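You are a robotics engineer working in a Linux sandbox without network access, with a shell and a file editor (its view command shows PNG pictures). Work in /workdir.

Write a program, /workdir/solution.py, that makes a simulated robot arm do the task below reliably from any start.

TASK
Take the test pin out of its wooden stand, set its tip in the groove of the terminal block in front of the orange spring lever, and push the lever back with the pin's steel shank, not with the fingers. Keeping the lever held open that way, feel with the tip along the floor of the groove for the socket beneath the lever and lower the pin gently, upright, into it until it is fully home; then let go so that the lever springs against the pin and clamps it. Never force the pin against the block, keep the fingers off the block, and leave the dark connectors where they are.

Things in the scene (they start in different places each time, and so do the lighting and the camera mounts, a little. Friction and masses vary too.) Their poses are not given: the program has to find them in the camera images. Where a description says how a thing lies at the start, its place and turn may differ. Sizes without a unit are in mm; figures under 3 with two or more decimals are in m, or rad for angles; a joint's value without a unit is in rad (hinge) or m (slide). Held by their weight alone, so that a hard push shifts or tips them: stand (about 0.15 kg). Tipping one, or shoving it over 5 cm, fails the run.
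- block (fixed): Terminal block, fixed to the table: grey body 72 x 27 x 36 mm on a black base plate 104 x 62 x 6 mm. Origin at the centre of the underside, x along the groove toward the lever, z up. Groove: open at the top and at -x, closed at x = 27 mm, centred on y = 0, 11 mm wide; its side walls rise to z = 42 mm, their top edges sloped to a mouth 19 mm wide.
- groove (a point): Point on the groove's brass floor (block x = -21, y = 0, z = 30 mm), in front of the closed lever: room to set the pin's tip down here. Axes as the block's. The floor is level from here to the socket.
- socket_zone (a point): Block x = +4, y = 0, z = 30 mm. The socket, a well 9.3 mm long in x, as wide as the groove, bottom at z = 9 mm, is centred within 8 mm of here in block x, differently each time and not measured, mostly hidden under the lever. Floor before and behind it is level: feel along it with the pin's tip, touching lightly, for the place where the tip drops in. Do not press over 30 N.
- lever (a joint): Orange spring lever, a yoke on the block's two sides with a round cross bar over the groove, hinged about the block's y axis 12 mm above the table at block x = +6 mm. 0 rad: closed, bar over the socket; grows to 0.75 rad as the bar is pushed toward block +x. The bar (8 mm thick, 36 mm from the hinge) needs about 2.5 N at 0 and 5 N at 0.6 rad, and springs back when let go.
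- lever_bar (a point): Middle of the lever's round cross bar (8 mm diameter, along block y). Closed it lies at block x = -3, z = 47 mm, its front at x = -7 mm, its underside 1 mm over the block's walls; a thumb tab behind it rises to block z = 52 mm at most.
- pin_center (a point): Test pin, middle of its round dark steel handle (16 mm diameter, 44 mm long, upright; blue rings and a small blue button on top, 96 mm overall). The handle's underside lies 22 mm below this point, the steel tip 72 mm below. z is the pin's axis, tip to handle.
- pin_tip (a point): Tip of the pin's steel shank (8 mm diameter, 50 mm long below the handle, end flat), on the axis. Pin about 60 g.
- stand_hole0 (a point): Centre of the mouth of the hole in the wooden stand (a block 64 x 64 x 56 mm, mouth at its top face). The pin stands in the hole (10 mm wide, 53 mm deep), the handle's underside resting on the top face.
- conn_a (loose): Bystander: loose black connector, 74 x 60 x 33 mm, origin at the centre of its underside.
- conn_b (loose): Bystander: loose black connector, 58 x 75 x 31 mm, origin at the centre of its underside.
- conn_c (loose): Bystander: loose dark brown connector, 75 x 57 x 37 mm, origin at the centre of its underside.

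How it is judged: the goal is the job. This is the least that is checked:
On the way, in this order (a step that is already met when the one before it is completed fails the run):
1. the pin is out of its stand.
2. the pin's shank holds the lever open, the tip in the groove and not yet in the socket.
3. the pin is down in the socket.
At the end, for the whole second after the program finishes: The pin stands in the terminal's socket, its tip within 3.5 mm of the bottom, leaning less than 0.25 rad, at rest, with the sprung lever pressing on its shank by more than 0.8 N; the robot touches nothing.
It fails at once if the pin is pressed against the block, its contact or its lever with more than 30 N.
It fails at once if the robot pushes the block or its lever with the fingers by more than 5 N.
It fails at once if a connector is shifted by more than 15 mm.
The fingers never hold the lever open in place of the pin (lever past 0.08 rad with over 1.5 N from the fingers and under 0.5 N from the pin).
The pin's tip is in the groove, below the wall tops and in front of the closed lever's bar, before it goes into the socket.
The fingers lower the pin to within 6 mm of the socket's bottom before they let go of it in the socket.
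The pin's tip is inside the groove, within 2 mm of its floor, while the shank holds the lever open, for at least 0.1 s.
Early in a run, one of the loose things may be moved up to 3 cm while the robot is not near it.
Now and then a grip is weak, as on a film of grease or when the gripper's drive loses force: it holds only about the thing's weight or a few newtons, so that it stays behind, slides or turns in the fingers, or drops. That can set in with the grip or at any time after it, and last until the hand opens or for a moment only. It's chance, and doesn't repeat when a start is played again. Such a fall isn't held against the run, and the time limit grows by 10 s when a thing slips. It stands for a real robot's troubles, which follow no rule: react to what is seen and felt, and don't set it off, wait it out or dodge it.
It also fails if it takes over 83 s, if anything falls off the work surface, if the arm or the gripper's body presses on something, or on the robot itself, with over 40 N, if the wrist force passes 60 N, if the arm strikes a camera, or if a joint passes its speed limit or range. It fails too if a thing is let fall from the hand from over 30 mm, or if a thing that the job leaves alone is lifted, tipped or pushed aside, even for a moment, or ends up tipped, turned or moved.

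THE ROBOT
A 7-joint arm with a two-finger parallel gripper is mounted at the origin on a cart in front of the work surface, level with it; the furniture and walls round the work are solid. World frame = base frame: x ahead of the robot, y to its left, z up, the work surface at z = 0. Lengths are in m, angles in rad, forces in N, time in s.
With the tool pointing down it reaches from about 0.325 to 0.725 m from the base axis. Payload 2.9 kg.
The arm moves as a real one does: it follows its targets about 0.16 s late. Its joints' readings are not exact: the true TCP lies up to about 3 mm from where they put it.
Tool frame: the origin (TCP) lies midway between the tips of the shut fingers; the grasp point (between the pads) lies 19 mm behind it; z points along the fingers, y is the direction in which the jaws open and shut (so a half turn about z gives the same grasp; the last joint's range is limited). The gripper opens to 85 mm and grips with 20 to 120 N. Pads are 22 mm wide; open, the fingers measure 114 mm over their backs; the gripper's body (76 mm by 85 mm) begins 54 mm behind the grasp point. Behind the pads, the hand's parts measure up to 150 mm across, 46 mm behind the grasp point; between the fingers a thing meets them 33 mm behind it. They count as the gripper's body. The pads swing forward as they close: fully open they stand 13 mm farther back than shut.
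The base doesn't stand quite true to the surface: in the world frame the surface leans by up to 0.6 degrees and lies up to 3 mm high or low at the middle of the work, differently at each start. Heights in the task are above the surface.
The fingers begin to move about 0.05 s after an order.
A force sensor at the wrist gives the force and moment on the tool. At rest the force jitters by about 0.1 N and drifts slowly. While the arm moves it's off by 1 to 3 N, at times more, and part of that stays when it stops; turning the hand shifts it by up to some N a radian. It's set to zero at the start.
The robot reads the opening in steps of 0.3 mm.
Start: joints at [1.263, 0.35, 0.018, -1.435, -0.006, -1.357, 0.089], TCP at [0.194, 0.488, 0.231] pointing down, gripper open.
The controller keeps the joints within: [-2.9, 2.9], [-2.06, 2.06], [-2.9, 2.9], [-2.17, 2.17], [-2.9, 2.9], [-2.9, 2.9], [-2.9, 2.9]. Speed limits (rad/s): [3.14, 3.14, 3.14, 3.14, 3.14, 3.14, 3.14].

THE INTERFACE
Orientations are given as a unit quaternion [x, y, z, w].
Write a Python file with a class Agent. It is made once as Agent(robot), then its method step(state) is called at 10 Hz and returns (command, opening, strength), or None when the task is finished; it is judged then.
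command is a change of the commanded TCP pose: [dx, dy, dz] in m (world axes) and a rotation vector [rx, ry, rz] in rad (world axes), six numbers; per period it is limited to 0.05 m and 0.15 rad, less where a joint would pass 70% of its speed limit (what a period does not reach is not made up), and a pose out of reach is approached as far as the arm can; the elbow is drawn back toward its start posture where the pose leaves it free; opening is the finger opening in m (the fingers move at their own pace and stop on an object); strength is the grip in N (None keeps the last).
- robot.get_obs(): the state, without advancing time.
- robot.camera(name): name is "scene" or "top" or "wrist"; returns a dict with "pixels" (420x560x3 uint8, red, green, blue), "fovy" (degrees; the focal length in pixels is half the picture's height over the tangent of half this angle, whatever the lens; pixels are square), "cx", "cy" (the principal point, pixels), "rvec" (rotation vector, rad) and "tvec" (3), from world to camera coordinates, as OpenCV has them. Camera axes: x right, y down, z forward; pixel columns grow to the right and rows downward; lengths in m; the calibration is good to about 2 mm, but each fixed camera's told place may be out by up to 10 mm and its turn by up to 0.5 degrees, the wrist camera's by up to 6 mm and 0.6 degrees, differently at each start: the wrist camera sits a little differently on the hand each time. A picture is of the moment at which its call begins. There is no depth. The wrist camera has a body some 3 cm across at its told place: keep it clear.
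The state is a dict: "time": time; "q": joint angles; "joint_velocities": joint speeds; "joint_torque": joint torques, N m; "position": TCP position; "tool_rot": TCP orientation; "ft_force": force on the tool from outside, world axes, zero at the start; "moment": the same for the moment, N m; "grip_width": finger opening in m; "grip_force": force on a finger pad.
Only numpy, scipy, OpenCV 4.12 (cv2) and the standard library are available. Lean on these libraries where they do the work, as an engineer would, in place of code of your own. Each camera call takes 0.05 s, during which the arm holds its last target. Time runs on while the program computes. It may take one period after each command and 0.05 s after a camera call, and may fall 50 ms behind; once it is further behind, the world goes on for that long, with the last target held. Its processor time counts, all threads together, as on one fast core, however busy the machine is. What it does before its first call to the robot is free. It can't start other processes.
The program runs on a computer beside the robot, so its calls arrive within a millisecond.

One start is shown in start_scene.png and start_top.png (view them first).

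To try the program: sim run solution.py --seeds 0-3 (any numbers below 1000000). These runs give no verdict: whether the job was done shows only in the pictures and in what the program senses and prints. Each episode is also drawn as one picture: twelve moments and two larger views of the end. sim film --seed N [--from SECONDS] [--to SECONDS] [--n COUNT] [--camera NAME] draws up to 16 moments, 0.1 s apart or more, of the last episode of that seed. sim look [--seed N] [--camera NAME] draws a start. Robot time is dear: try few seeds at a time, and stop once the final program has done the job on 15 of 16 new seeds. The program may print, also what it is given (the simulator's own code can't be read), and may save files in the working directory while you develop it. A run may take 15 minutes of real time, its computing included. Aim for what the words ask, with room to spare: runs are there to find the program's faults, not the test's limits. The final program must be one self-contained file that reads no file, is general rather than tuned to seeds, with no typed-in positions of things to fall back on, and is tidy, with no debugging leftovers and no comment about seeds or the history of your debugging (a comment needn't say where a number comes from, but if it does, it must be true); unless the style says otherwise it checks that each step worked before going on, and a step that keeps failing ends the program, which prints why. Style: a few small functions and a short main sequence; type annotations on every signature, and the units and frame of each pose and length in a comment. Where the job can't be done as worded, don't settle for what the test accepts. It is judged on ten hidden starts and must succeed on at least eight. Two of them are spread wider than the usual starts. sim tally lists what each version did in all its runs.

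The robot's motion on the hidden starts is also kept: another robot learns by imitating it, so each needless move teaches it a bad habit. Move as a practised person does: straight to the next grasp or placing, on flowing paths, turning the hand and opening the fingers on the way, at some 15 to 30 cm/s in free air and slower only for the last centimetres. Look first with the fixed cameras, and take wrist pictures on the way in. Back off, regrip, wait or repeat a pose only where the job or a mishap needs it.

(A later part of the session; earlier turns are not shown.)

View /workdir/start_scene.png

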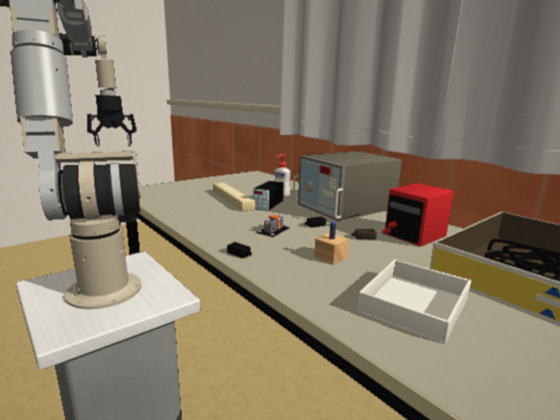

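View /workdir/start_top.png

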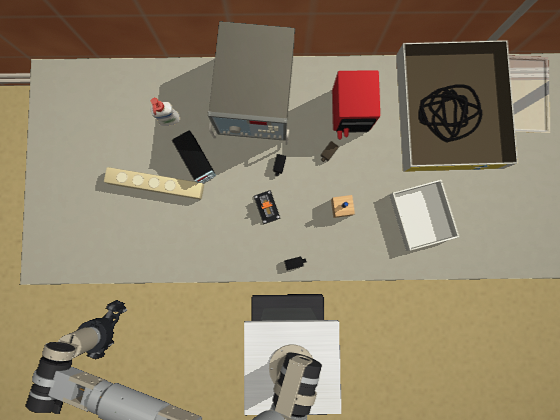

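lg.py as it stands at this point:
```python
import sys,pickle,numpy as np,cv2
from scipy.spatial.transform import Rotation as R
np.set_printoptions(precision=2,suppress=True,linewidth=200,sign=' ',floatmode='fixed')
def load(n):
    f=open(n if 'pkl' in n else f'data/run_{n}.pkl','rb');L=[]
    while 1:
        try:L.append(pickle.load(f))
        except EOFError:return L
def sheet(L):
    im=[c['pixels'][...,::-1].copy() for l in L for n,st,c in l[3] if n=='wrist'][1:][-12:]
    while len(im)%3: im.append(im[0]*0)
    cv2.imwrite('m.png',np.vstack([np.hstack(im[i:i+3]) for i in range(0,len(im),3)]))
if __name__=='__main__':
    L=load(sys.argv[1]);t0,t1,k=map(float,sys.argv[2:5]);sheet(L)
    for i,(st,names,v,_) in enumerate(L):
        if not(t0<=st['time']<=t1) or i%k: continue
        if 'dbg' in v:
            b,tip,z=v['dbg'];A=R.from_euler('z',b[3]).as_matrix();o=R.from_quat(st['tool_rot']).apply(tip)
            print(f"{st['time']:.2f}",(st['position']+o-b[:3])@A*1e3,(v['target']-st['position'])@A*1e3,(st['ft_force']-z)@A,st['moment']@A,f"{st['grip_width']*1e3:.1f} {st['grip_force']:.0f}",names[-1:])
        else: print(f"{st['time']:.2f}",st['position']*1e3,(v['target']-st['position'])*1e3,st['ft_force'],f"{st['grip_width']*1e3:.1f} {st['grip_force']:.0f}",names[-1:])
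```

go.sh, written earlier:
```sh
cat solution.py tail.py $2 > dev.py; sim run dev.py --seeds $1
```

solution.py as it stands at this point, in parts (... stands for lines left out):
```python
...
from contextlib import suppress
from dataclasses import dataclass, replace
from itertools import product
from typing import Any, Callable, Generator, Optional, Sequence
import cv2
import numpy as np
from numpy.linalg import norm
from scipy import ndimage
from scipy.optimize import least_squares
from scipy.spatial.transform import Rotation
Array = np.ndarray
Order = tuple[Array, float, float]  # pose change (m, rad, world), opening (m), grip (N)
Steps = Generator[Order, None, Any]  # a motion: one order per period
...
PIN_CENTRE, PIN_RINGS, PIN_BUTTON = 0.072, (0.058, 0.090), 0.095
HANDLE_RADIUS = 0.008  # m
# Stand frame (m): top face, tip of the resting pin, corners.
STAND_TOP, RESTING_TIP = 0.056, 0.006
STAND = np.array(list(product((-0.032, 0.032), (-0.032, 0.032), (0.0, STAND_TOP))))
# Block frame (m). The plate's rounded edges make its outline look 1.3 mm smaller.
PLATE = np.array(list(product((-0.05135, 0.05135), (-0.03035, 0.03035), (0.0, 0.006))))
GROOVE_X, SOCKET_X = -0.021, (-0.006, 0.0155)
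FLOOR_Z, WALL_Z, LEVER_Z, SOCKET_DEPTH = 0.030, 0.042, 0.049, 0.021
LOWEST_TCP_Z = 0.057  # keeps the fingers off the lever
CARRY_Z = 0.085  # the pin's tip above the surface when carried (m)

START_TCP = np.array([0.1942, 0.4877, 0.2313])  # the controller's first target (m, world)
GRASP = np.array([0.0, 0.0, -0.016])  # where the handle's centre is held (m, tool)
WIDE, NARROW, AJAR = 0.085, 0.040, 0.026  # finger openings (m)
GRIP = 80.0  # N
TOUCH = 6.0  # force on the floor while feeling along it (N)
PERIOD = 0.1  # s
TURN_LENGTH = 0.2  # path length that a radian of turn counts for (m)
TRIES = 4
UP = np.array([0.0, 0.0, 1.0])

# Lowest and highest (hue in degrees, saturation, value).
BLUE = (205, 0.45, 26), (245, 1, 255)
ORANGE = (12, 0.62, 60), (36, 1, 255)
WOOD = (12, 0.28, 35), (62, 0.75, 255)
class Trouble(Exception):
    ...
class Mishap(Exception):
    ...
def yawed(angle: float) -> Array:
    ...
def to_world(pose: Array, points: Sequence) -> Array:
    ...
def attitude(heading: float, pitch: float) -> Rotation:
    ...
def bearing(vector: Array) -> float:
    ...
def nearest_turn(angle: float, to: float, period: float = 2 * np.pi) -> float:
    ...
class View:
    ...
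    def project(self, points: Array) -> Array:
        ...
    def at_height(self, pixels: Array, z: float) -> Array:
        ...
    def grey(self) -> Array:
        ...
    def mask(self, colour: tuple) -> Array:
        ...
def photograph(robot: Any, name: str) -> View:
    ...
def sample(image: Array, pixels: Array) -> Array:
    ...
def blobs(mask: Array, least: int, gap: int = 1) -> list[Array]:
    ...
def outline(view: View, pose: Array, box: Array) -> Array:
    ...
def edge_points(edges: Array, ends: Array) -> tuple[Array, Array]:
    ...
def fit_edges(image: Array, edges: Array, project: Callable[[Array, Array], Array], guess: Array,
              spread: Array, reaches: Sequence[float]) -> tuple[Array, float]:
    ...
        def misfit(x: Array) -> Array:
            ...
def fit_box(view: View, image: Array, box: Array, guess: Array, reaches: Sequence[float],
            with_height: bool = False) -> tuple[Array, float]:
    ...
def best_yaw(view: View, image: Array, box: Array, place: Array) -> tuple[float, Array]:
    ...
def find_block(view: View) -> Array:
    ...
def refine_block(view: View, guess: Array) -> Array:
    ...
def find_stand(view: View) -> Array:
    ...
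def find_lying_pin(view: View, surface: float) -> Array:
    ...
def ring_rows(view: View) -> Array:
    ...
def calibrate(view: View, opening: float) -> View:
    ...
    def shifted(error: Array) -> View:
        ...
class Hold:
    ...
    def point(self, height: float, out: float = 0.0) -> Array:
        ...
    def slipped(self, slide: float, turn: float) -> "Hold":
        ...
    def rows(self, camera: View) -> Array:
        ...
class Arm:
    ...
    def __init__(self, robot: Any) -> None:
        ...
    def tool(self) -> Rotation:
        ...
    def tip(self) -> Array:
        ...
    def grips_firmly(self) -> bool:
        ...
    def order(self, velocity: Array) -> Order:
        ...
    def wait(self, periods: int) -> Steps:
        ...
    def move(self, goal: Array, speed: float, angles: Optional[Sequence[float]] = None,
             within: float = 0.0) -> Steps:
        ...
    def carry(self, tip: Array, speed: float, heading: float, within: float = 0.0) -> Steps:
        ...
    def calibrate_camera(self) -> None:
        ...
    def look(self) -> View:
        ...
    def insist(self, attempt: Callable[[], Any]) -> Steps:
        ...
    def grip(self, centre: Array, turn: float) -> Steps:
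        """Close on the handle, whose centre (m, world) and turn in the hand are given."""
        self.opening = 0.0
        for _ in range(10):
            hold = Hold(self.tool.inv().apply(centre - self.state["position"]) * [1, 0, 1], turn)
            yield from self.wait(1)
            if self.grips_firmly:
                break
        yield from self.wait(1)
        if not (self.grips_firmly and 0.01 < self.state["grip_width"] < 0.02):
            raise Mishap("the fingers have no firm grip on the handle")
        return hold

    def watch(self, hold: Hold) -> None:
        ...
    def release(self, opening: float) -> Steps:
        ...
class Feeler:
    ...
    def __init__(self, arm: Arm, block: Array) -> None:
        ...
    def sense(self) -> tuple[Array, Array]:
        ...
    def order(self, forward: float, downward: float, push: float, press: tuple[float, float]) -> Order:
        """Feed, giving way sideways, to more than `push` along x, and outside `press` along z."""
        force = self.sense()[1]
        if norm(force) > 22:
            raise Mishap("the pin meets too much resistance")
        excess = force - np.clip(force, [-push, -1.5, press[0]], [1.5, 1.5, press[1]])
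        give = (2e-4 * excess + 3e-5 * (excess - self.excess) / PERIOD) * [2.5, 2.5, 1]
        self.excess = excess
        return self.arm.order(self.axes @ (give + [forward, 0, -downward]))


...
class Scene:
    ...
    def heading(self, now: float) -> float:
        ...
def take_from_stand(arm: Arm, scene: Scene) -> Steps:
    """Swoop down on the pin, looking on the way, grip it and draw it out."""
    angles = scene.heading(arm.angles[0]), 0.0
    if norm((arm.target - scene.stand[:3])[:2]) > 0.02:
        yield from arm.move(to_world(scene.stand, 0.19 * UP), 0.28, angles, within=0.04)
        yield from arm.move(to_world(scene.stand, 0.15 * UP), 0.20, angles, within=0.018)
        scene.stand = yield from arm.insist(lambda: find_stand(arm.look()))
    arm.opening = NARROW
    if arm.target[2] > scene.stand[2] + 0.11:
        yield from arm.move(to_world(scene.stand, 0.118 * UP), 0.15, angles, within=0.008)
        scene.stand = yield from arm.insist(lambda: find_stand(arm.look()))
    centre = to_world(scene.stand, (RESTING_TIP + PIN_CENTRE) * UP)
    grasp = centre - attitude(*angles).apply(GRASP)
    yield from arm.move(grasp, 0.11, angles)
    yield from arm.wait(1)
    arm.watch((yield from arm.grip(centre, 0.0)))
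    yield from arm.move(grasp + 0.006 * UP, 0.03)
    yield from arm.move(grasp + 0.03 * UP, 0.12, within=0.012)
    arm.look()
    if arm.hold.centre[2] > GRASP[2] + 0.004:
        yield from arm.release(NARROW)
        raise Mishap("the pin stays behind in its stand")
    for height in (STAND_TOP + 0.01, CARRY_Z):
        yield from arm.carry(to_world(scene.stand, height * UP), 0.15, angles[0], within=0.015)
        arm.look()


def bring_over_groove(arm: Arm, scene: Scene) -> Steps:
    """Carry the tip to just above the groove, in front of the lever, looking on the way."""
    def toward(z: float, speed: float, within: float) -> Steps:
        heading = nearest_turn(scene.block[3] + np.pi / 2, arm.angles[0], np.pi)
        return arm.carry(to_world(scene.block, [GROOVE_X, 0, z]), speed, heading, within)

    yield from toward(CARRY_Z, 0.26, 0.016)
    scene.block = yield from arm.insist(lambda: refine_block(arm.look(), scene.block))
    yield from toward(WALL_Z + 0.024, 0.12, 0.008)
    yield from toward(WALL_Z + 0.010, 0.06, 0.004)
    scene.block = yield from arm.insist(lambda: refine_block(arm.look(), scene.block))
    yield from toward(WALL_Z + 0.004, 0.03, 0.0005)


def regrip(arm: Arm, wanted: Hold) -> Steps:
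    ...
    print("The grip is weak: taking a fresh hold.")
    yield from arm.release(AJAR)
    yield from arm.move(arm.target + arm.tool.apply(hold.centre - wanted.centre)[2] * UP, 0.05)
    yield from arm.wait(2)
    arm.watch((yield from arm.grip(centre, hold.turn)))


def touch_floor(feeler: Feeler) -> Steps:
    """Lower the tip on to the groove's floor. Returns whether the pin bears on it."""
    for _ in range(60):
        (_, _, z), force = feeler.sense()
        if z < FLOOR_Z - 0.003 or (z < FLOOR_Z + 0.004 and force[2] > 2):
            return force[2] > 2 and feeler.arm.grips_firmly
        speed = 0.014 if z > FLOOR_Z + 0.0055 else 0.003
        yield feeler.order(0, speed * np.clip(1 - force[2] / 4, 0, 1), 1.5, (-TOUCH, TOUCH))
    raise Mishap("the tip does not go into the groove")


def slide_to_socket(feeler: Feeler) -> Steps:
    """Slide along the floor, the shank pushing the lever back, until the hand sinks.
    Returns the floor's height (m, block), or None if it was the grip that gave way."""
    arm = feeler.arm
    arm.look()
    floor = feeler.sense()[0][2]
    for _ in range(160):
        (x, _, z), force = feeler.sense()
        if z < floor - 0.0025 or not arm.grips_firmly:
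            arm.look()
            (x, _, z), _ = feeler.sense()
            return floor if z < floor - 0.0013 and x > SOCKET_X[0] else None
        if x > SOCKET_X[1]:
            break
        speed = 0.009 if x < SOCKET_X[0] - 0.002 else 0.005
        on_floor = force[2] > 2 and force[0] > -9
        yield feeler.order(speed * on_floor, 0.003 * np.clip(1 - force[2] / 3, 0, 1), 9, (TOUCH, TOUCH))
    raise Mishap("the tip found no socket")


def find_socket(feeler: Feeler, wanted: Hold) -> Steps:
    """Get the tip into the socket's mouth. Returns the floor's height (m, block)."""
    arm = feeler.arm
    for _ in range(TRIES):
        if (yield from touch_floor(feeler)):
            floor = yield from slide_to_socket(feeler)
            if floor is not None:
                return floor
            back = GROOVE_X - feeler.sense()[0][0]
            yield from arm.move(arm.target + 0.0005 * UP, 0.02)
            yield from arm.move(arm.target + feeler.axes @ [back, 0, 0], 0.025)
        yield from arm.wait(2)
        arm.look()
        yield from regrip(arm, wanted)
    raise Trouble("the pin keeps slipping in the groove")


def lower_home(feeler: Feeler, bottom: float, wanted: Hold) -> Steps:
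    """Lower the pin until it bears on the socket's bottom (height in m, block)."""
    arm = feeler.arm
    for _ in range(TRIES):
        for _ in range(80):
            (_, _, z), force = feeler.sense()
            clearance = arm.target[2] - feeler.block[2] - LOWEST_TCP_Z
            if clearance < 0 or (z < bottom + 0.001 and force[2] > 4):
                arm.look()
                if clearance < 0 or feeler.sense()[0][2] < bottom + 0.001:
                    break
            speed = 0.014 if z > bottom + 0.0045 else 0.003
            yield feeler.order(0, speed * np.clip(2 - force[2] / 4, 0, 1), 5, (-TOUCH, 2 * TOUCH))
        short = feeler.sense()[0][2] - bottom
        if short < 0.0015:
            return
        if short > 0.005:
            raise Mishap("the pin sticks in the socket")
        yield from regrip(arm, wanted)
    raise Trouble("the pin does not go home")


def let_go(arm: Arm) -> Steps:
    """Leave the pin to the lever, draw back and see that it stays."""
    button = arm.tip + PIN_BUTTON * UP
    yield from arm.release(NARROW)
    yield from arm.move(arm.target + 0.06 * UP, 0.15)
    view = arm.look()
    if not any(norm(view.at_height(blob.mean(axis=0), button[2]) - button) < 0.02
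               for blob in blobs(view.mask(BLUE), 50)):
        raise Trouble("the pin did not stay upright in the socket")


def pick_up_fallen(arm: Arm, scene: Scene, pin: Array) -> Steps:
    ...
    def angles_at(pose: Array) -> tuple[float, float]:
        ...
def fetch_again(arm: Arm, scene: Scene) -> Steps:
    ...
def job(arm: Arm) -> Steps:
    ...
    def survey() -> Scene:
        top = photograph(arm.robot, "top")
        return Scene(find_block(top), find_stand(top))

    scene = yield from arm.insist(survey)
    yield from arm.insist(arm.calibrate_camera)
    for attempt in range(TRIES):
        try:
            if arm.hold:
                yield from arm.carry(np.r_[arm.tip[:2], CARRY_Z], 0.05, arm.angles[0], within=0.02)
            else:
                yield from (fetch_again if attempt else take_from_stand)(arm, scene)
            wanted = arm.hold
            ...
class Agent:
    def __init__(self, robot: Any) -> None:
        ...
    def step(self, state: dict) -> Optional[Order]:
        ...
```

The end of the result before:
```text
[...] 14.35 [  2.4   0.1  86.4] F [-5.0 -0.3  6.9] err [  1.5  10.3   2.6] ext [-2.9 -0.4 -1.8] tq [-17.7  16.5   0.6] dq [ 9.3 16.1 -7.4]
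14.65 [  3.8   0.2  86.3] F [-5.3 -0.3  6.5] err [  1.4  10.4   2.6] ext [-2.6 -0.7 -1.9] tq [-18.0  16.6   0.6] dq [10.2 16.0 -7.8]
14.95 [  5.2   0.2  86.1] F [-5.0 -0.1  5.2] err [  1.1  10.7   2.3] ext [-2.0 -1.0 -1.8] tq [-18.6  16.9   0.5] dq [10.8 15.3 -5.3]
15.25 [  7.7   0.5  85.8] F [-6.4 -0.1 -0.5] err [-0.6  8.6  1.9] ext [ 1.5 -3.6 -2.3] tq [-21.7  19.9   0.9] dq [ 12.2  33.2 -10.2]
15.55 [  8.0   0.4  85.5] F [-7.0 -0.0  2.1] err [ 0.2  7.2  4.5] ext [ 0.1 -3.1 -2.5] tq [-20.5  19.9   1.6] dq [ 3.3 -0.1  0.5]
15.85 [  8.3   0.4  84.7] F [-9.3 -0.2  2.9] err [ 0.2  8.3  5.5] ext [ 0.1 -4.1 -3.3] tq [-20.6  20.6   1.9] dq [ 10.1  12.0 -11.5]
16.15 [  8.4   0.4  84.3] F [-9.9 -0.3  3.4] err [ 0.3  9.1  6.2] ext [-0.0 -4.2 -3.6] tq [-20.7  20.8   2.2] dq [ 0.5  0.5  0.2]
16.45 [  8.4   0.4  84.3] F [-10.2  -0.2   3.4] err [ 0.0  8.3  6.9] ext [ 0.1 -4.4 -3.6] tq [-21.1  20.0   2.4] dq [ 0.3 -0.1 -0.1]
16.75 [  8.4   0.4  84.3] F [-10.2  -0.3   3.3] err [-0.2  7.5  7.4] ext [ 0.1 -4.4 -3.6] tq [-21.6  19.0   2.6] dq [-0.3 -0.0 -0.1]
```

```bash
cd /workdir; cat > ed.py <<'E'
s=open('solution.py').read()
def rep(a,b):
    global s
    assert a in s,a
    s=s.replace(a,b)
def between(a,b,new):
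    global s
    i=s.index(a);j=s.index(b,i);s=s[:i]+new+s[j:]
def save(): open('solution.py','w').write(s)
E
python3 - <<'E'
from ed import *
rep("GROOVE_X, SOCKET_X = -0.021,","ENTRY_X, SOCKET_X = -0.026,");rep("GROOVE_X","ENTRY_X")
rep("GRIP = 80.0","GRIP = 60.0");rep("TOUCH = 6.0","TOUCH = 4.5")
between("def touch_floor","def lower_home",'''def touch_floor(feeler: Feeler) -> Steps:
    """Land the tip on the groove's floor, already gliding toward the lever so that no joint
    has to reverse under load. Returns whether the pin bears on the floor."""
    for _ in range(60):
        (x, _, z), force = feeler.sense()
        if z < FLOOR_Z - 0.003 or (z < FLOOR_Z + 0.004 and force[2] > 2):
            return force[2] > 2 and feeler.arm.grips_firmly
        forward, downward = (0, 0.014) if z > FLOOR_Z + 0.0055 else (0.006 * (x < -0.015), 0.003)
        yield feeler.order(forward, downward * np.clip(1 - force[2] / 4, 0, 1), 1.5, (-TOUCH, TOUCH))
    raise Mishap("the tip does not go into the groove")


def slide_to_socket(feeler: Feeler) -> Steps:
    """Slide along the floor, the shank pushing the lever back, and probe wherever the floor
    stops bearing. Returns the floor's height (m, block) once the tip has sunk below it,
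    or None if it was the grip that gave way."""
    arm = feeler.arm
    arm.look()
    floor, brink = feeler.sense()[0][2], None
    for _ in range(160):
        (x, _, z), force = feeler.sense()
        if z < floor - 0.0016 or not arm.grips_firmly:
            arm.look()
            (x, _, z), _ = feeler.sense()
            return floor if z < floor - 0.0011 and x > SOCKET_X[0] else None
        if brink is None and x > SOCKET_X[0] and force[2] < 0.4 * TOUCH:
            brink = x
        elif brink is not None and x < brink + 0.001 and z > floor - 0.001 and force[2] > 0.8 * TOUCH:
            brink = None
        if brink is not None:
            forward = 2.5 * (brink + 0.0006 - x)
        elif x < SOCKET_X[1]:
            forward = 0.008 if x < SOCKET_X[0] - 0.002 else 0.0045
        else:
            break
        downward = 0.003 * np.clip(1 - force[2] / (TOUCH / 2 if brink is None else TOUCH), 0, 1)
        yield feeler.order(forward, downward, 9, (TOUCH, TOUCH))
    raise Mishap("the tip found no socket")


def find_socket(feeler: Feeler, wanted: Hold) -> Steps:
    """Get the tip into the socket's mouth. Returns the floor's height (m, block)."""
    arm = feeler.arm
    for _ in range(TRIES):
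        if (yield from touch_floor(feeler)):
            floor = yield from slide_to_socket(feeler)
            if floor is not None:
                return floor
        arm.look()
        entry = to_world(feeler.block, [ENTRY_X, 0, feeler.sense()[0][2] + 0.0005])
        yield from arm.carry(entry, 0.025, arm.angles[0])
        yield from arm.wait(3)
        arm.look()
        yield from regrip(arm, wanted)
        yield from arm.move(arm.target + 0.004 * UP, 0.03)
        yield from arm.wait(3)
    raise Trouble("the pin keeps slipping in the groove")


''')
rep('''    arm = feeler.arm
    for _ in range(TRIES):
        for _ in range(80):
            (_, _, z), force''','''    arm, mouth = feeler.arm, feeler.sense()[0][0]
    for _ in range(TRIES):
        for _ in range(80):
            (x, _, z), force''')
rep("feeler.order(0, speed * np.clip(2 - force[2] / 4, 0, 1), 5,","feeler.order(2.5 * (mouth - x), speed * np.clip(2 - force[2] / 4, 0, 1), 5,")
rep('''grasp + 0.006 * UP, 0.03)''','''grasp + 0.0075 * UP, 0.025)''')
rep('''    if arm.hold.centre[2] > GRASP[2] + 0.004:
        yield from arm.release(NARROW)
        raise Mishap("the pin stays behind in its stand")''','''    if arm.hold.centre[2] > GRASP[2] + 0.004 or not arm.grips_firmly:
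        yield from arm.carry(to_world(scene.stand, (RESTING_TIP + 0.002) * UP), 0.08, angles[0])
        arm.hold = None
        raise Mishap("the grip is too weak to draw the pin")''')
rep('''    yield from arm.release(NARROW)
    if norm((arm.target - scene.stand[:3])[:2]) < 0.005''','''    yield from arm.release(NARROW)
    if norm((arm.target - scene.stand[:3])[:2]) < 0.005''')
save()
E
sh go.sh 4-7 | grep -v -e find_ -e refine_ -e drawn
```

```text
seed 4: ran (18.6 s)
  peaks (forces smoothed over 0.04 s; joint_speed as a share of its limit): {'wrist_N': 16.61, 'joint_speed': 0.2}
  printed:
    data/run_8787781073.pkl
      3.5 hold [ -0.7   0.  -15.7] 0.000 [ 0.1 -0.7]
      8.9 end touch_floor [-19.4  -0.1  29. ] F [-0.7 -0.2  3.3] med [ 0.1 -0.  -0. ] max [0.7 0.5 3.3]
      14.1 end slide_to_socket [ 5.2 -0.2 27.1] F [-4.3  0.3  1.6] med [-4.7 -0.4  5.3] max [5.7 1.2 7.9]
      16.3 end lower_home [5.  0.  7.8] F [-6.5 -0.4  4.9] med [-4.3 -0.4  1.6] max [6.5 0.5 4.9]
    The pin is clamped in the socket.
seed 5: ran (18.0 s)
  peaks (forces smoothed over 0.04 s; joint_speed as a share of its limit): {'wrist_N': 13.89, 'joint_speed': 0.18}
  printed:
    data/run_8787815382.pkl
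      3.4 hold [ -0.3   0.  -15.5] 0.000 [1.8 2.7]
      9.2 end touch_floor [-18.1  -0.2  29.5] F [-0.8  0.1  3.6] med [-0.1 -0.  -0.4] max [0.8 0.5 3.6]
      13.4 end slide_to_socket [ 3.4  0.3 27.8] F [-5.1 -0.8  1. ] med [-4.4 -0.1  5.6] max [5.1 1.  8.5]
      15.7 end lower_home [3.1 0.  8.3] F [-6.4 -0.3  4.5] med [-4.6 -0.2  1. ] max [6.4 0.5 4.5]
    The pin is clamped in the socket.
seed 6: ran (40.85 s)
  peaks (forces smoothed over 0.04 s; joint_speed as a share of its limit): {'wrist_N': 16.85, 'joint_speed': 0.35}
  printed:
    data/run_8787832183.pkl
      4.6 hold [ -0.2   0.  -16.1] 0.000 [0.3 0.3]
      10.1 end touch_floor [-21.   -0.4  30.3] F [-1.2  0.3  4.3] med [-0.1  0.   0.2] max [1.2 0.5 4.3]
    Mishap: the tip found no socket.
      26.1 end slide_to_socket [ 1.   0.6 30. ] F [-1.5 -0.5  9.6] med [-3.1 -0.1  6.7] max [ 4.7  2.1 15.8]
      29.6 end touch_floor [-25.7  -0.5  30. ] F [-1.7  0.2  6.2] med [-0.1  0.2 -0.2] max [1.7 0.5 6.2]
      36.6 end slide_to_socket [11.4  0.1 28.3] F [-7.2 -1.1  0.6] med [-4.5  0.5  4. ] max [ 7.2  1.4 11.2]
      38.5 end lower_home [11.1  0.3  9.1] F [-7.8  0.1  5.1] med [-7.   0.   1.5] max [7.8 0.4 5.1]
    The pin is clamped in the socket.
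seed 7: ran (21.5 s)
  peaks (forces smoothed over 0.04 s; joint_speed as a share of its limit): {'wrist_N': 13.2, 'joint_speed': 0.24}
  printed:
    data/run_8787771165.pkl
      4.5 hold [  0.1  -0.  -15.5] 0.000 [0.7 1.8]
      5.0 SLIP [  0.1   0.  -11.5] -0.001 [0.7 1.8]
    Mishap: the grip is too weak to draw the pin.
      6.3 hold [ -0.1   0.  -15.6] 0.000 [-1.3 -1. ]
      11.8 end touch_floor [-21.    0.4  29.2] F [-0.3 -1.   2.7] med [ 0.3 -0.5 -0.1] max [0.7 1.  2.7]
      17.1 end slide_to_socket [ 5.7 -0.2 27.3] F [-4.8 -0.4  1.2] med [-4.7 -1.4  5.2] max [5.4 2.  8.4]
      19.2 end lower_home [5.5 0.4 8.1] F [-6.  -1.   4.4] med [-3.8 -0.6  1.4] max [6.  1.4 4.4]
    The pin is clamped in the socket.
4 run
```

```bash
cd /workdir; python3 lg.py 8787832183 8.6 19 2 | cut -c1-72; python3 lg.py 8787832183 26 30.6 2 | cut -c1-72; echo s5; python3 lg.py 8787815382 12 13.8 1 | cut -c1-72; echo s7;python3 lg.py 8787771165 4.1 7.2 1
```

```text
8.70 [-26.02   0.05  38.56] [ 0.03 -0.06 -3.21] [-0.09  0.28  0.52] [ 0.
8.90 [-26.04   0.08  35.98] [ 0.04 -0.08 -3.25] [-0.19 -0.07  0.34] [-0.
9.10 [-26.05   0.03  33.48] [ 1.24 -0.03 -1.32] [-0.04  0.19  0.11] [ 0.
9.30 [-25.93  -0.49  31.87] [ 2.26  0.43 -0.29] [ 0.16 -0.15  0.17] [-0.
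9.50 [-26.12  -1.44  30.37] [ 3.52  1.30  0.61] [ 0.12 -0.34 -0.01] [-0.
9.70 [-24.05  -0.82  30.36] [ 2.73  0.74  0.06] [ 0.03  0.03  0.22] [-0.
9.90 [-22.06  -0.27  30.35] [ 2.01  0.23 -0.41] [-0.38  0.34  1.12] [ 0.
10.10 [-21.05  -0.39  30.27] [ 2.35  0.32 -0.50] [-1.17  0.26  4.29] [-0
10.35 [-19.01  -0.00  30.25] [ 2.00 -0.01 -0.36] [-1.67 -0.05  6.13] [-0
10.55 [-17.24   0.41  30.27] [ 1.89 -0.40 -0.32] [-1.31 -0.05  5.88] [-0
10.75 [-15.44   0.87  30.26] [ 1.74 -0.82 -0.28] [-1.49 -0.52  5.38] [-0
10.95 [-13.64   1.47  30.24] [ 1.60 -1.38 -0.22] [-1.58 -0.46  5.42] [-0
11.15 [-12.31   1.69  30.24] [ 1.86 -1.61 -0.18] [-1.38 -0.64  5.48] [-0
11.35 [-10.84   1.69  30.23] [ 1.98 -1.62 -0.14] [-1.34 -0.65  5.34] [-0
11.55 [-9.39  1.54 30.20] [ 2.08 -1.47 -0.08] [-1.29  0.22  5.41] [ 0.02
11.75 [-9.05  1.48 30.17] [ 3.18 -1.43  0.18] [-4.31  0.39  8.56] [ 0.05
11.95 [-7.85  1.39 30.16] [ 3.18 -1.35  0.29] [-4.51  0.07  7.48] [ 0.04
12.15 [-6.59  1.29 30.18] [ 2.81 -1.26  0.36] [-4.54  0.18  6.84] [ 0.03
12.35 [-5.69  1.23 30.18] [ 2.80 -1.21  0.44] [-4.45 -0.13  6.65] [ 0.02
12.55 [-4.88  1.22 30.19] [ 2.88 -1.20  0.50] [-4.32  0.03  6.37] [ 0.00
12.75 [-4.04  1.18 30.19] [ 2.93 -1.17  0.53] [-4.45 -0.03  5.73] [ 0.00
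12.95 [-3.21  1.15 30.18] [ 3.00 -1.14  0.58] [-4.33  0.11  5.57] [ 0.02
13.15 [-2.37  1.12 30.15] [ 3.04 -1.11  0.63] [-4.28  0.27  5.15] [ 0.01
13.35 [-1.56  1.14 30.13] [ 3.13 -1.14  0.66] [-4.34 -0.04  5.08] [ 0.01
13.55 [-0.20  0.98 30.16] [ 2.70 -0.96  0.55] [-4.38  0.40  3.27] [ 0.08
13.75 [  1.35   0.71  30.17] [ 1.79 -0.67  0.21] [-3.82  0.75  1.72] [ 0
13.95 [  2.43   0.48  30.17] [ 0.62 -0.44 -0.32] [-4.21  0.78  1.66] [ 0
14.15 [  2.65   0.37  30.13] [ 0.05 -0.33 -0.45] [-4.42  0.95  3.66] [ 0
14.35 [  2.70   0.29  30.14] [-0.35 -0.26 -0.62] [-4.16  1.14  3.51] [ 0
14.55 [  2.95   0.19  30.13] [-1.01 -0.14 -0.84] [-4.58  0.91  3.33] [ 0
14.75 [  3.60   0.28  30.12] [-2.33 -0.18 -1.05] [-4.71  0.45  3.16] [ 0
14.95 [  3.66   0.22  29.99] [-3.16 -0.17 -0.53] [-4.27  0.42 10.27] [ 0
15.15 [  3.61   0.28  29.96] [-3.89 -0.27 -0.08] [-3.51  0.60 13.24] [ 0
15.35 [  3.55   0.22  29.94] [-4.59 -0.23  0.34] [-2.50  0.56 13.73] [ 0
15.55 [  3.14   0.14  29.99] [-4.81 -0.15  0.47] [-1.30  0.75 10.76] [ 0
15.75 [  2.25   0.13  29.98] [-3.67 -0.15  0.69] [-1.17  0.99 10.05] [ 0
15.95 [  2.03   0.08  30.01] [-2.56 -0.11  0.84] [-1.35  1.09  9.50] [ 0
16.15 [  2.05   0.09  30.02] [-1.68 -0.12  1.03] [-1.40  1.24  9.42] [ 0
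16.35 [  2.07   0.08  30.02] [-0.79 -0.11  1.23] [-1.43  1.18  9.51] [ 0
16.55 [  2.03   0.09  30.01] [ 0.14 -0.11  1.45] [-1.24  1.11  9.56] [ 0
16.75 [ 1.91 -0.06 30.11] [ 1.11  0.02  1.23] [-2.29  1.28  4.47] [ 0.27
16.95 [ 1.54 -1.09 30.27] [ 1.53  0.94  0.24] [-3.77  1.06 -0.15] [ 0.23
17.15 [ 2.85 -1.20 30.36] [-0.07  1.06 -0.63] [-3.79  1.17 -0.03] [ 0.21
17.35 [ 2.97 -1.30 30.18] [-0.75  1.18 -0.99] [-3.84  0.27  1.56] [-0.00
17.55 [ 2.93 -1.16 30.15] [-1.21  1.07 -1.30] [-3.86 -0.44  2.71] [-0.18
17.75 [ 3.61 -0.60 30.13] [-2.52  0.60 -1.42] [-4.38 -1.28  3.63] [-0.36
17.95 [ 3.86 -0.36 30.00] [-3.66  0.40 -0.97] [-4.38 -1.21  9.82] [-0.39
18.15 [ 3.79 -0.20 29.93] [-4.50  0.15 -0.45] [-3.16 -2.13 13.75] [-0.59
18.35 [ 3.71 -0.29 29.88] [-5.30  0.24  0.10] [-2.52 -1.75 15.50] [-0.51
18.55 [ 3.45 -0.33 29.94] [-5.80  0.34  0.26] [-0.92 -0.83 11.89] [-0.26
18.75 [ 2.41 -0.28 29.98] [-5.16  0.28  0.46] [-0.99 -0.80 11.00] [-0.26
18.95 [ 1.82 -0.23 30.01] [-3.69  0.22  0.64] [-1.26 -0.88 10.21] [-0.27
26.15 [  1.02   0.61  30.02] [ 0.01 -0.57  6.64] [-1.54 -0.48  9.58] [-0
26.35 [-1.65 -0.53 30.73] [  2.23   0.46  15.94] [-3.17  0.31 -1.80] [ 0
26.55 [-0.99  0.44 41.53] [ 1.65 -0.26 15.14] [-3.72 -0.00 -0.78] [-0.01
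26.75 [  2.21   1.07  53.96] [-1.08 -0.62 12.70] [ 0.49  0.69  0.66] [ 0
26.95 [  1.73   0.41  64.53] [-22.44  -0.22  17.66] [ 0.72  0.41 -0.65] 
27.20 [-14.42  -1.25  81.58] [-21.02   1.41  -2.80] [ 0.41 -0.61  0.15] 
27.40 [-32.60   1.50  80.23] [  6.89  -1.23 -13.93] [-0.60 -0.08  0.38] 
27.60 [-28.80   2.16  71.42] [  3.39  -1.76 -17.12] [ 0.25  0.44  0.08] 
27.85 [-25.57   0.27  56.96] [-0.11 -0.35 -8.65] [-0.37  0.09 -0.06] [-0
28.05 [-25.77   0.12  50.30] [-0.19 -0.16 -5.70] [ 0.00  0.00  0.00] [ 0
28.25 [-25.93  -0.05  45.68] [-0.06  0.03 -3.78] [-0.13  0.27 -0.06] [ 0
28.45 [-25.88  -0.19  42.67] [-0.11  0.18 -3.56] [-0.07  0.53 -0.13] [ 0
28.65 [-25.84  -0.32  39.84] [-0.16  0.32 -3.53] [-0.18  0.08 -0.32] [-0
28.85 [-25.75  -0.43  37.05] [-0.25  0.43 -3.54] [ 0.11 -0.01 -0.07] [ 0
29.05 [-25.76  -0.48  34.23] [ 0.36  0.48 -2.41] [-0.21 -0.02 -0.34] [-0
29.25 [-25.64  -0.20  32.14] [ 1.43  0.19 -0.92] [-0.17 -0.23 -0.10] [-0
29.45 [-25.71  -0.38  30.75] [ 2.61  0.31 -0.12] [-0.12  0.18  0.11] [ 0
29.65 [-25.74  -0.50  29.97] [ 3.97  0.38  0.44] [-1.73  0.22  6.21] [-0
29.90 [-24.25  -0.18  29.94] [ 4.11  0.07  0.70] [-3.20 -0.36  8.91] [-0
30.10 [-23.29   0.08  29.91] [ 4.72 -0.15  1.02] [-4.93 -0.82 10.29] [-0
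30.30 [-19.71   1.29  30.38] [ 2.97 -1.22  0.43] [-0.90  0.85  5.44] [ 0
30.50 [-18.29   0.97  30.36] [ 3.13 -0.92  0.58] [-1.53  0.03  6.91] [-0
s5
12.05 [-0.84  0.50 29.29] [ 1.97 -0.47  0.43] [-4.57  0.19  4.26] [ 0.02
12.15 [-0.22  0.39 29.28] [ 1.81 -0.37  0.40] [-4.33  0.16  3.59] [ 0.06
12.25 [  0.42   0.37  29.27] [ 1.63 -0.35  0.34] [-4.09  0.43  2.56] [ 0
12.35 [  0.92   0.29  29.24] [ 1.58 -0.28  0.24] [-4.31  0.37  1.83] [ 0
12.45 [  1.46   0.26  29.21] [ 1.20 -0.25 -0.06] [-3.89  0.29  0.95] [ 0
12.55 [  1.92   0.12  29.08] [ 0.78 -0.11 -0.30] [-3.95  0.18  0.37] [ 0
12.65 [  2.27   0.02  28.98] [ 0.39 -0.02 -0.55] [-3.80  0.15  0.54] [ 0
12.75 [ 2.29 -0.11 28.75] [ 0.29  0.09 -0.66] [-3.90  0.14  0.52] [ 0.05
12.85 [ 2.31 -0.19 28.62] [ 0.19  0.16 -0.83] [-4.00  0.02  0.87] [ 0.05
12.95 [ 2.30 -0.21 28.51] [ 0.13  0.18 -1.04] [-4.04 -0.06  0.85] [ 0.02
13.05 [ 2.31 -0.21 28.39] [ 0.05  0.17 -1.26] [-3.96 -0.10  0.66] [-0.01
13.15 [ 2.67 -0.21 28.27] [-0.41  0.17 -1.47] [-4.27 -0.48  0.65] [-0.09
13.25 [ 3.21 -0.08 28.15] [-1.17  0.07 -1.69] [-4.28 -0.77  0.62] [-0.13
13.35 [  3.34   0.10  28.02] [-1.60 -0.09 -1.88] [-5.08 -1.00  0.75] [-0
13.45 [  3.36   0.31  27.83] [-1.61 -0.29 -2.98] [-5.08 -0.82  0.96] [-0
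13.60 [  3.23   0.63  27.18] [-1.40 -0.57 -3.73] [-4.75 -0.36  0.84] [-0
13.70 [  3.13   0.75  26.19] [-1.21 -0.67 -4.14] [-3.89 -0.22  0.47] [-0
13.80 [  2.72   0.59  24.66] [-0.67 -0.55 -4.01] [-3.71  0.00  0.61] [ 0
s7
4.10 [ 557.33 -117.61   63.66] [ 0.05 -0.34 -4.49] [-0.25 -0.10  0.30] 40.1 0 ['wait']
4.20 [ 557.31 -117.95   60.75] [ 0.07  0.00 -1.58] [-0.11 -0.47  0.65] 34.2 0 ['wait']
4.30 [ 557.41 -118.04   59.68] [-0.04  0.09 -0.51] [-0.19 -0.23  0.79] 19.3 0 ['wait']
4.40 [ 557.49 -118.09   59.57] [-0.11  0.14 -0.40] [-0.14  0.36  6.99] 14.6 59 ['wait']
4.50 [ 557.51 -118.11   59.48] [-0.13  0.16  2.19] [-1.38  1.28 12.47] 14.6 59 ['move']
4.65 [ 557.17 -118.12   57.35] [ 0.21  0.17  6.82] [ 0.37  0.08  0.65] 15.7 5 ['move']
4.75 [ 557.14 -118.04   57.22] [ 0.24  0.09  9.45] [ 0.05  0.16 -0.04] 15.7 4 ['move']
4.85 [ 556.72 -117.92   59.51] [ 0.65 -0.02 17.65] [ 0.02  0.17  0.32] 15.7 4 ['move']
4.95 [ 555.84 -117.80   63.24] [ 1.53 -0.16 16.43] [ 1.07 -0.31  0.24] 15.7 4 ['move']
5.10 [ 554.88 -117.62   72.07] [ 2.49 -0.36  2.10] [-0.02  0.43  0.57] 14.6 59 ['move']
5.20 [ 555.98 -117.75   75.82] [ 1.39 -0.25 -9.37] [-0.24  0.00  0.70] 14.6 59 ['move']
5.30 [ 555.98 -117.65   75.59] [ 1.38 -0.35 -9.95] [-0.42 -0.19 -0.07] 14.6 59 ['move']
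5.40 [ 559.16 -118.09   75.21] [-1.80  0.09 -9.57] [ 0.28 -0.11  0.65] 14.6 59 ['wait']
5.50 [ 559.36 -118.08   72.07] [-1.99  0.07 -6.43] [-0.14  0.25  0.58] 20.5 0 ['wait']
5.60 [ 558.71 -118.06   69.45] [-1.35  0.05 -3.81] [-0.11  0.15  0.34] 35.3 0 ['wait']
5.70 [ 558.15 -118.01   67.77] [-0.77  0.06 -8.60] [ 0.29 -0.15  0.46] 40.1 0 ['move']
5.80 [ 557.98 -118.07   66.18] [-0.60  0.12 -7.01] [-0.09  0.02  1.24] 40.1 0 ['wait']
5.90 [ 557.49 -117.89   62.37] [-0.11 -0.05 -3.20] [-0.04  0.12  0.65] 40.1 0 ['wait']
6.00 [ 557.34 -117.86   60.30] [ 0.04 -0.09 -1.13] [ 0.05 -0.08  0.62] 34.2 0 ['wait']
6.10 [ 557.39 -117.89   59.58] [-0.01 -0.06 -0.41] [-0.75  0.03  1.80] 19.3 1 ['wait']
6.20 [ 557.81 -117.99   59.64] [-0.44  0.05 -0.47] [ 0.20  0.36  4.23] 14.6 59 ['wait']
6.30 [ 557.82 -118.02   59.58] [-0.44  0.08  2.09] [-0.25  0.68  7.78] 14.6 59 ['move']
6.45 [ 557.88 -118.02   59.54] [-0.50  0.07  4.63] [-2.18  1.44 11.92] 14.6 60 ['move']
6.55 [ 557.95 -118.08   59.51] [-0.57  0.13  7.16] [-2.32  1.59 13.15] 14.6 60 ['move']
6.65 [ 557.88 -118.04   59.58] [-0.51  0.10 17.59] [ 0.42  0.51  6.64] 14.6 59 ['move']
6.75 [ 556.47 -117.67   60.30] [ 0.91 -0.26 31.87] [ 0.10 -0.45 -0.95] 14.6 58 ['move']
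6.90 [ 554.42 -117.49   70.71] [ 2.96 -0.42 36.46] [-0.10  0.13 -0.63] 14.6 58 ['move']
7.00 [ 555.70 -117.64   83.51] [ 1.69 -0.26 38.66] [ 0.05 -0.07 -0.15] 14.6 58 ['move']
7.15 [ 556.13 -117.69  102.68] [ 1.26 -0.20 34.32] [-0.53 -0.16  0.12] 14.6 58 ['move']
```

```bash
cd /workdir; python3 - <<'E'
from ed import *
rep("TOUCH = 4.5","TOUCH = 3.8");rep("-0.026, (","-0.027, (")
rep("z > FLOOR_Z + 0.0055 else (0.006 * (x < -0.015), 0.003)","z > FLOOR_Z + 0.0078 else (0.006 * (x < -0.014), 0.003)")
rep("give = (2e-4 * excess + 3e-5 * (excess - self.excess) / PERIOD) * [2.5, 2.5, 1]","give = excess * [5e-4, 5e-4, 2e-4] + 5.5e-5 * (excess - self.excess) / PERIOD")
between("def slide_to_socket","def lower_home",'''def slide_to_socket(feeler: Feeler, speed: float) -> Steps:
    """Slide along the floor (m/s), the shank pushing the lever back, and sink wherever the
    floor stops bearing. Returns the floor's height (m, block) once the tip is below it,
    or None if the grip gave way or the groove ended."""
    arm = feeler.arm
    arm.look()
    floor = feeler.sense()[0][2]
    for _ in range(160):
        (x, _, z), force = feeler.sense()
        if z < floor - 0.0016 or x > SOCKET_X[1] or not arm.grips_firmly:
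            break
        support = np.clip(force[2] / 1.6 - 1, 0, 1) * (z > floor - 0.001)
        forward = 0.007 if x < SOCKET_X[0] - 0.002 else speed * support
        yield feeler.order(forward, 0.004 * np.clip(1 - force[2] / 3, 0, 1), 9, (TOUCH, TOUCH))
    arm.look()
    (x, _, z), _ = feeler.sense()
    return floor if z < floor - 0.0011 and x > SOCKET_X[0] else None


def find_socket(feeler: Feeler, wanted: Hold) -> Steps:
    """Get the tip into the socket's mouth. Returns the floor's height (m, block)."""
    def back_to_entry(rise: float) -> Steps:
        entry = to_world(feeler.block, [ENTRY_X, 0, feeler.sense()[0][2] + rise])
        yield from arm.carry(entry, 0.03, arm.angles[0])
        yield from arm.wait(3)

    arm, speed = feeler.arm, 0.0045
    for _ in range(TRIES):
        hold = arm.hold
        if (yield from touch_floor(feeler)):
            floor = yield from slide_to_socket(feeler, speed)
            if floor is not None:
                return floor
        arm.look()
        if arm.hold is hold and arm.grips_firmly:
            print("The tip missed the socket: feeling again, more slowly.")
            speed *= 0.6
        else:
            yield from back_to_entry(0.0005)
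            arm.look()
            yield from regrip(arm, wanted)
        yield from arm.move(arm.target + 0.005 * UP, 0.03)
        yield from back_to_entry(0.005)
    raise Trouble("the tip does not get into the socket")


''')
rep("arm, mouth = feeler.arm, feeler.sense()[0][0]","arm = feeler.arm");rep("feeler.order(2.5 * (mouth - x),","feeler.order(0,")
rep("""            (x, _, z), force = feeler.sense()
            clearance""","""            (_, _, z), force = feeler.sense()
            clearance""")
rep('''                break
        yield from self.wait(1)
''','''                break
        yield self.order(0.01 * UP)  # squeezing pushes the pads forward
''')
rep("grasp + 0.0075 * UP, 0.025","grasp + 0.0085 * UP, 0.025")
save()
E
cat > f_weak.py <<'E'

_st={'n':0,'on':False,'done':False}
def _fault(s, st, names, o):
    if o is None: return o
    if 'slide_to_socket' in names and not _st['done']:
        _st['n']+=1
        if _st['n']==20: _st['on']=_st['done']=True; print('  INJECT')
    if o[1]>0.02: _st['on']=False
    return (o[0],0.016,20) if _st['on'] else o
E
cat > f_drop.py <<'E'

_st={'n':0}
def _fault(s, st, names, o):
    if o is None: return o
    if 'bring_over_groove' in names: _st['n']+=1
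    return (o[0],0.0175,20) if 7<=_st['n']<=9 else o
E
sh go.sh 6 f_weak.py | grep -v -e find_ -e refine_;sh go.sh 0-1 f_drop.py
```

```text
seed 6: ran (27.95 s)
  peaks (forces smoothed over 0.04 s; joint_speed as a share of its limit): {'wrist_N': 16.11, 'joint_speed': 0.35}
  printed:
    data/run_4878064973.pkl
      4.6 hold [ -0.2   0.  -16.1] 0.000 [0.3 0.2]
      10.5 end touch_floor [-17.8  -0.1  30.3] F [-0.9  0.3  4.3] med [ 0.1  0.  -0.1] max [0.9 0.4 4.3]
      INJECT
      12.6 end slide_to_socket [-5.5  1.6 30.1] F [-2.1  0.   2.9] med [-1.4 -0.4  5.8] max [4.4 0.6 7.8]
    The grip is weak: taking a fresh hold.
      14.6 hold [  0.2   0.  -16.1] 0.000 [-0.6 -1.3]
      17.4 end touch_floor [-14.7  -0.5  31. ] F [-0.9  0.   3.9] med [ 0.1  0.  -0.2] max [0.9 0.5 3.9]
      23.2 end slide_to_socket [10.4 -0.6 29.3] F [-4.7 -0.3  0.8] med [-4.3  0.1  4.3] max [5.7 1.3 8.9]
      25.6 end lower_home [11.2  0.4  9.8] F [-7.2  0.3  4.5] med [-7.3  0.1  1.7] max [8.4 0.9 4.5]
    The pin is clamped in the socket.
seed 6 drawn, picture: /workdir/pics/film_20_6.png
1 run
seed 0: ran (41.25 s)
  peaks (forces smoothed over 0.04 s; joint_speed as a share of its limit): {'wrist_N': 33.49, 'joint_speed': 0.35}
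  printed:
    data/run_4913642657.pkl
      0.0 find_block [ 470.2 -115.     0.  -485.9] 0.94
      0.0 find_stand [  491.4   239.2    -0.  -1311.1] 1.00
      1.8 find_stand [483.  239.    0.5 262.7] 0.95
      2.1 find_stand [  483.6   238.8     1.1 -1305.5] 0.93
      3.3 hold [ -0.3   0.  -15.6] 0.000 [0.6 0.7]
    Mishap: the pin slipped out of the fingers.
      6.6 find_stand FAILED 0.9266666666666666
      6.6 find_lying_pin [ 466.4   27.5    9.1 1500.9] 0.93
      7.7 find_lying_pin [  465.2    16.4     9.1 -1643.5] 0.93
      14.9 hold [-3.7 -0.  -1.4] 0.440 [-35.2 -45.5]
      18.8 refine_block [ 464.4 -114.    -1.9 -496. ] 0.87
      19.3 refine_block [ 465.7 -114.1   -1.8 -495.3] 0.81
    Mishap: the tip does not go into the groove.
      25.6 end touch_floor [-27.5  -0.4  45.9] F [ 0.2  0.  -0.6] med [-0.4 -0.1  8. ] max [ 2.2  0.7 14. ]
      26.1 refine_block [ 465.6 -114.1   -1.7 -500.2] 0.85
      26.5 refine_block [ 465.5 -114.    -1.7 -497.6] 0.85
    Mishap: the tip does not go into the groove.
      32.9 end touch_floor [-23.7  -8.1  55.5] F [0.5 0.4 5.1] med [-0.5 -0.1 10.3] max [ 1.7  0.7 13.3]
      33.2 refine_block [ 465.6 -114.1   -1.7 -497. ] 0.87
      33.7 refine_block [ 465.7 -114.    -1.7 -497.9] 0.84
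    Mishap: the tip does not go into the groove.
    Stopped: 4 tries ended in a mishap.
      40.0 end touch_floor [-27.2  -2.3  45.3] F [0.5 1.1 7.5] med [-0.2  1.   8.5] max [ 1.   1.3 11. ]
seed 1: ran (35.85 s)
  peaks (forces smoothed over 0.04 s; joint_speed as a share of its limit): {'wrist_N': 27.56, 'joint_speed': 0.36}
  printed:
    data/run_4913643201.pkl
      0.0 find_block [626.5 159.5   0.  450.5] 0.98
      0.0 find_stand [ 646.1  -97.7   -0.  -119.7] 0.97
      3.1 find_stand [ 654.8 -108.1   -3.8 1453.4] 0.94
      3.5 find_stand [ 654.8 -108.1   -4.  -119.4] 0.99
      4.6 hold [  0.   -0.  -15.4] 0.000 [0.5 1. ]
    Mishap: the pin slipped out of the fingers.
      7.9 find_stand FAILED 0.9925373134328358
      7.9 find_lying_pin [  513.4    63.1     4.  -1191.2] 0.99
      10.9 find_lying_pin [  505.     57.8     4.  -1188.9] 0.99
      18.2 hold [-6.5  0.  -8.6] 0.440 [-5.8 -8. ]
      21.8 refine_block [634.5 149.2  -3.9 432.7] 0.78
      22.4 refine_block [634.3 148.8  -4.1 434. ] 0.79
      24.9 end touch_floor [-19.8   0.3  32.1] F [-0.6  0.3  2.2] med [-0.3  0.4  0.2] max [0.6 0.8 2.2]
      31.3 end slide_to_socket [ 9.3  1.2 30.4] F [-4.6  0.6  1.4] med [-4.5  0.4  5. ] max [5.3 1.3 7.5]
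      33.5 end lower_home [10.4  1.7 10.7] F [-6.8  0.1  5.2] med [-6.8  0.1  2.1] max [7.3 0.6 5.2]
    The pin is clamped in the socket.
seed 0 drawn, picture: /workdir/pics/film_22_0.png
seed 1 drawn, picture: /workdir/pics/film_22_1.png
2 run
```

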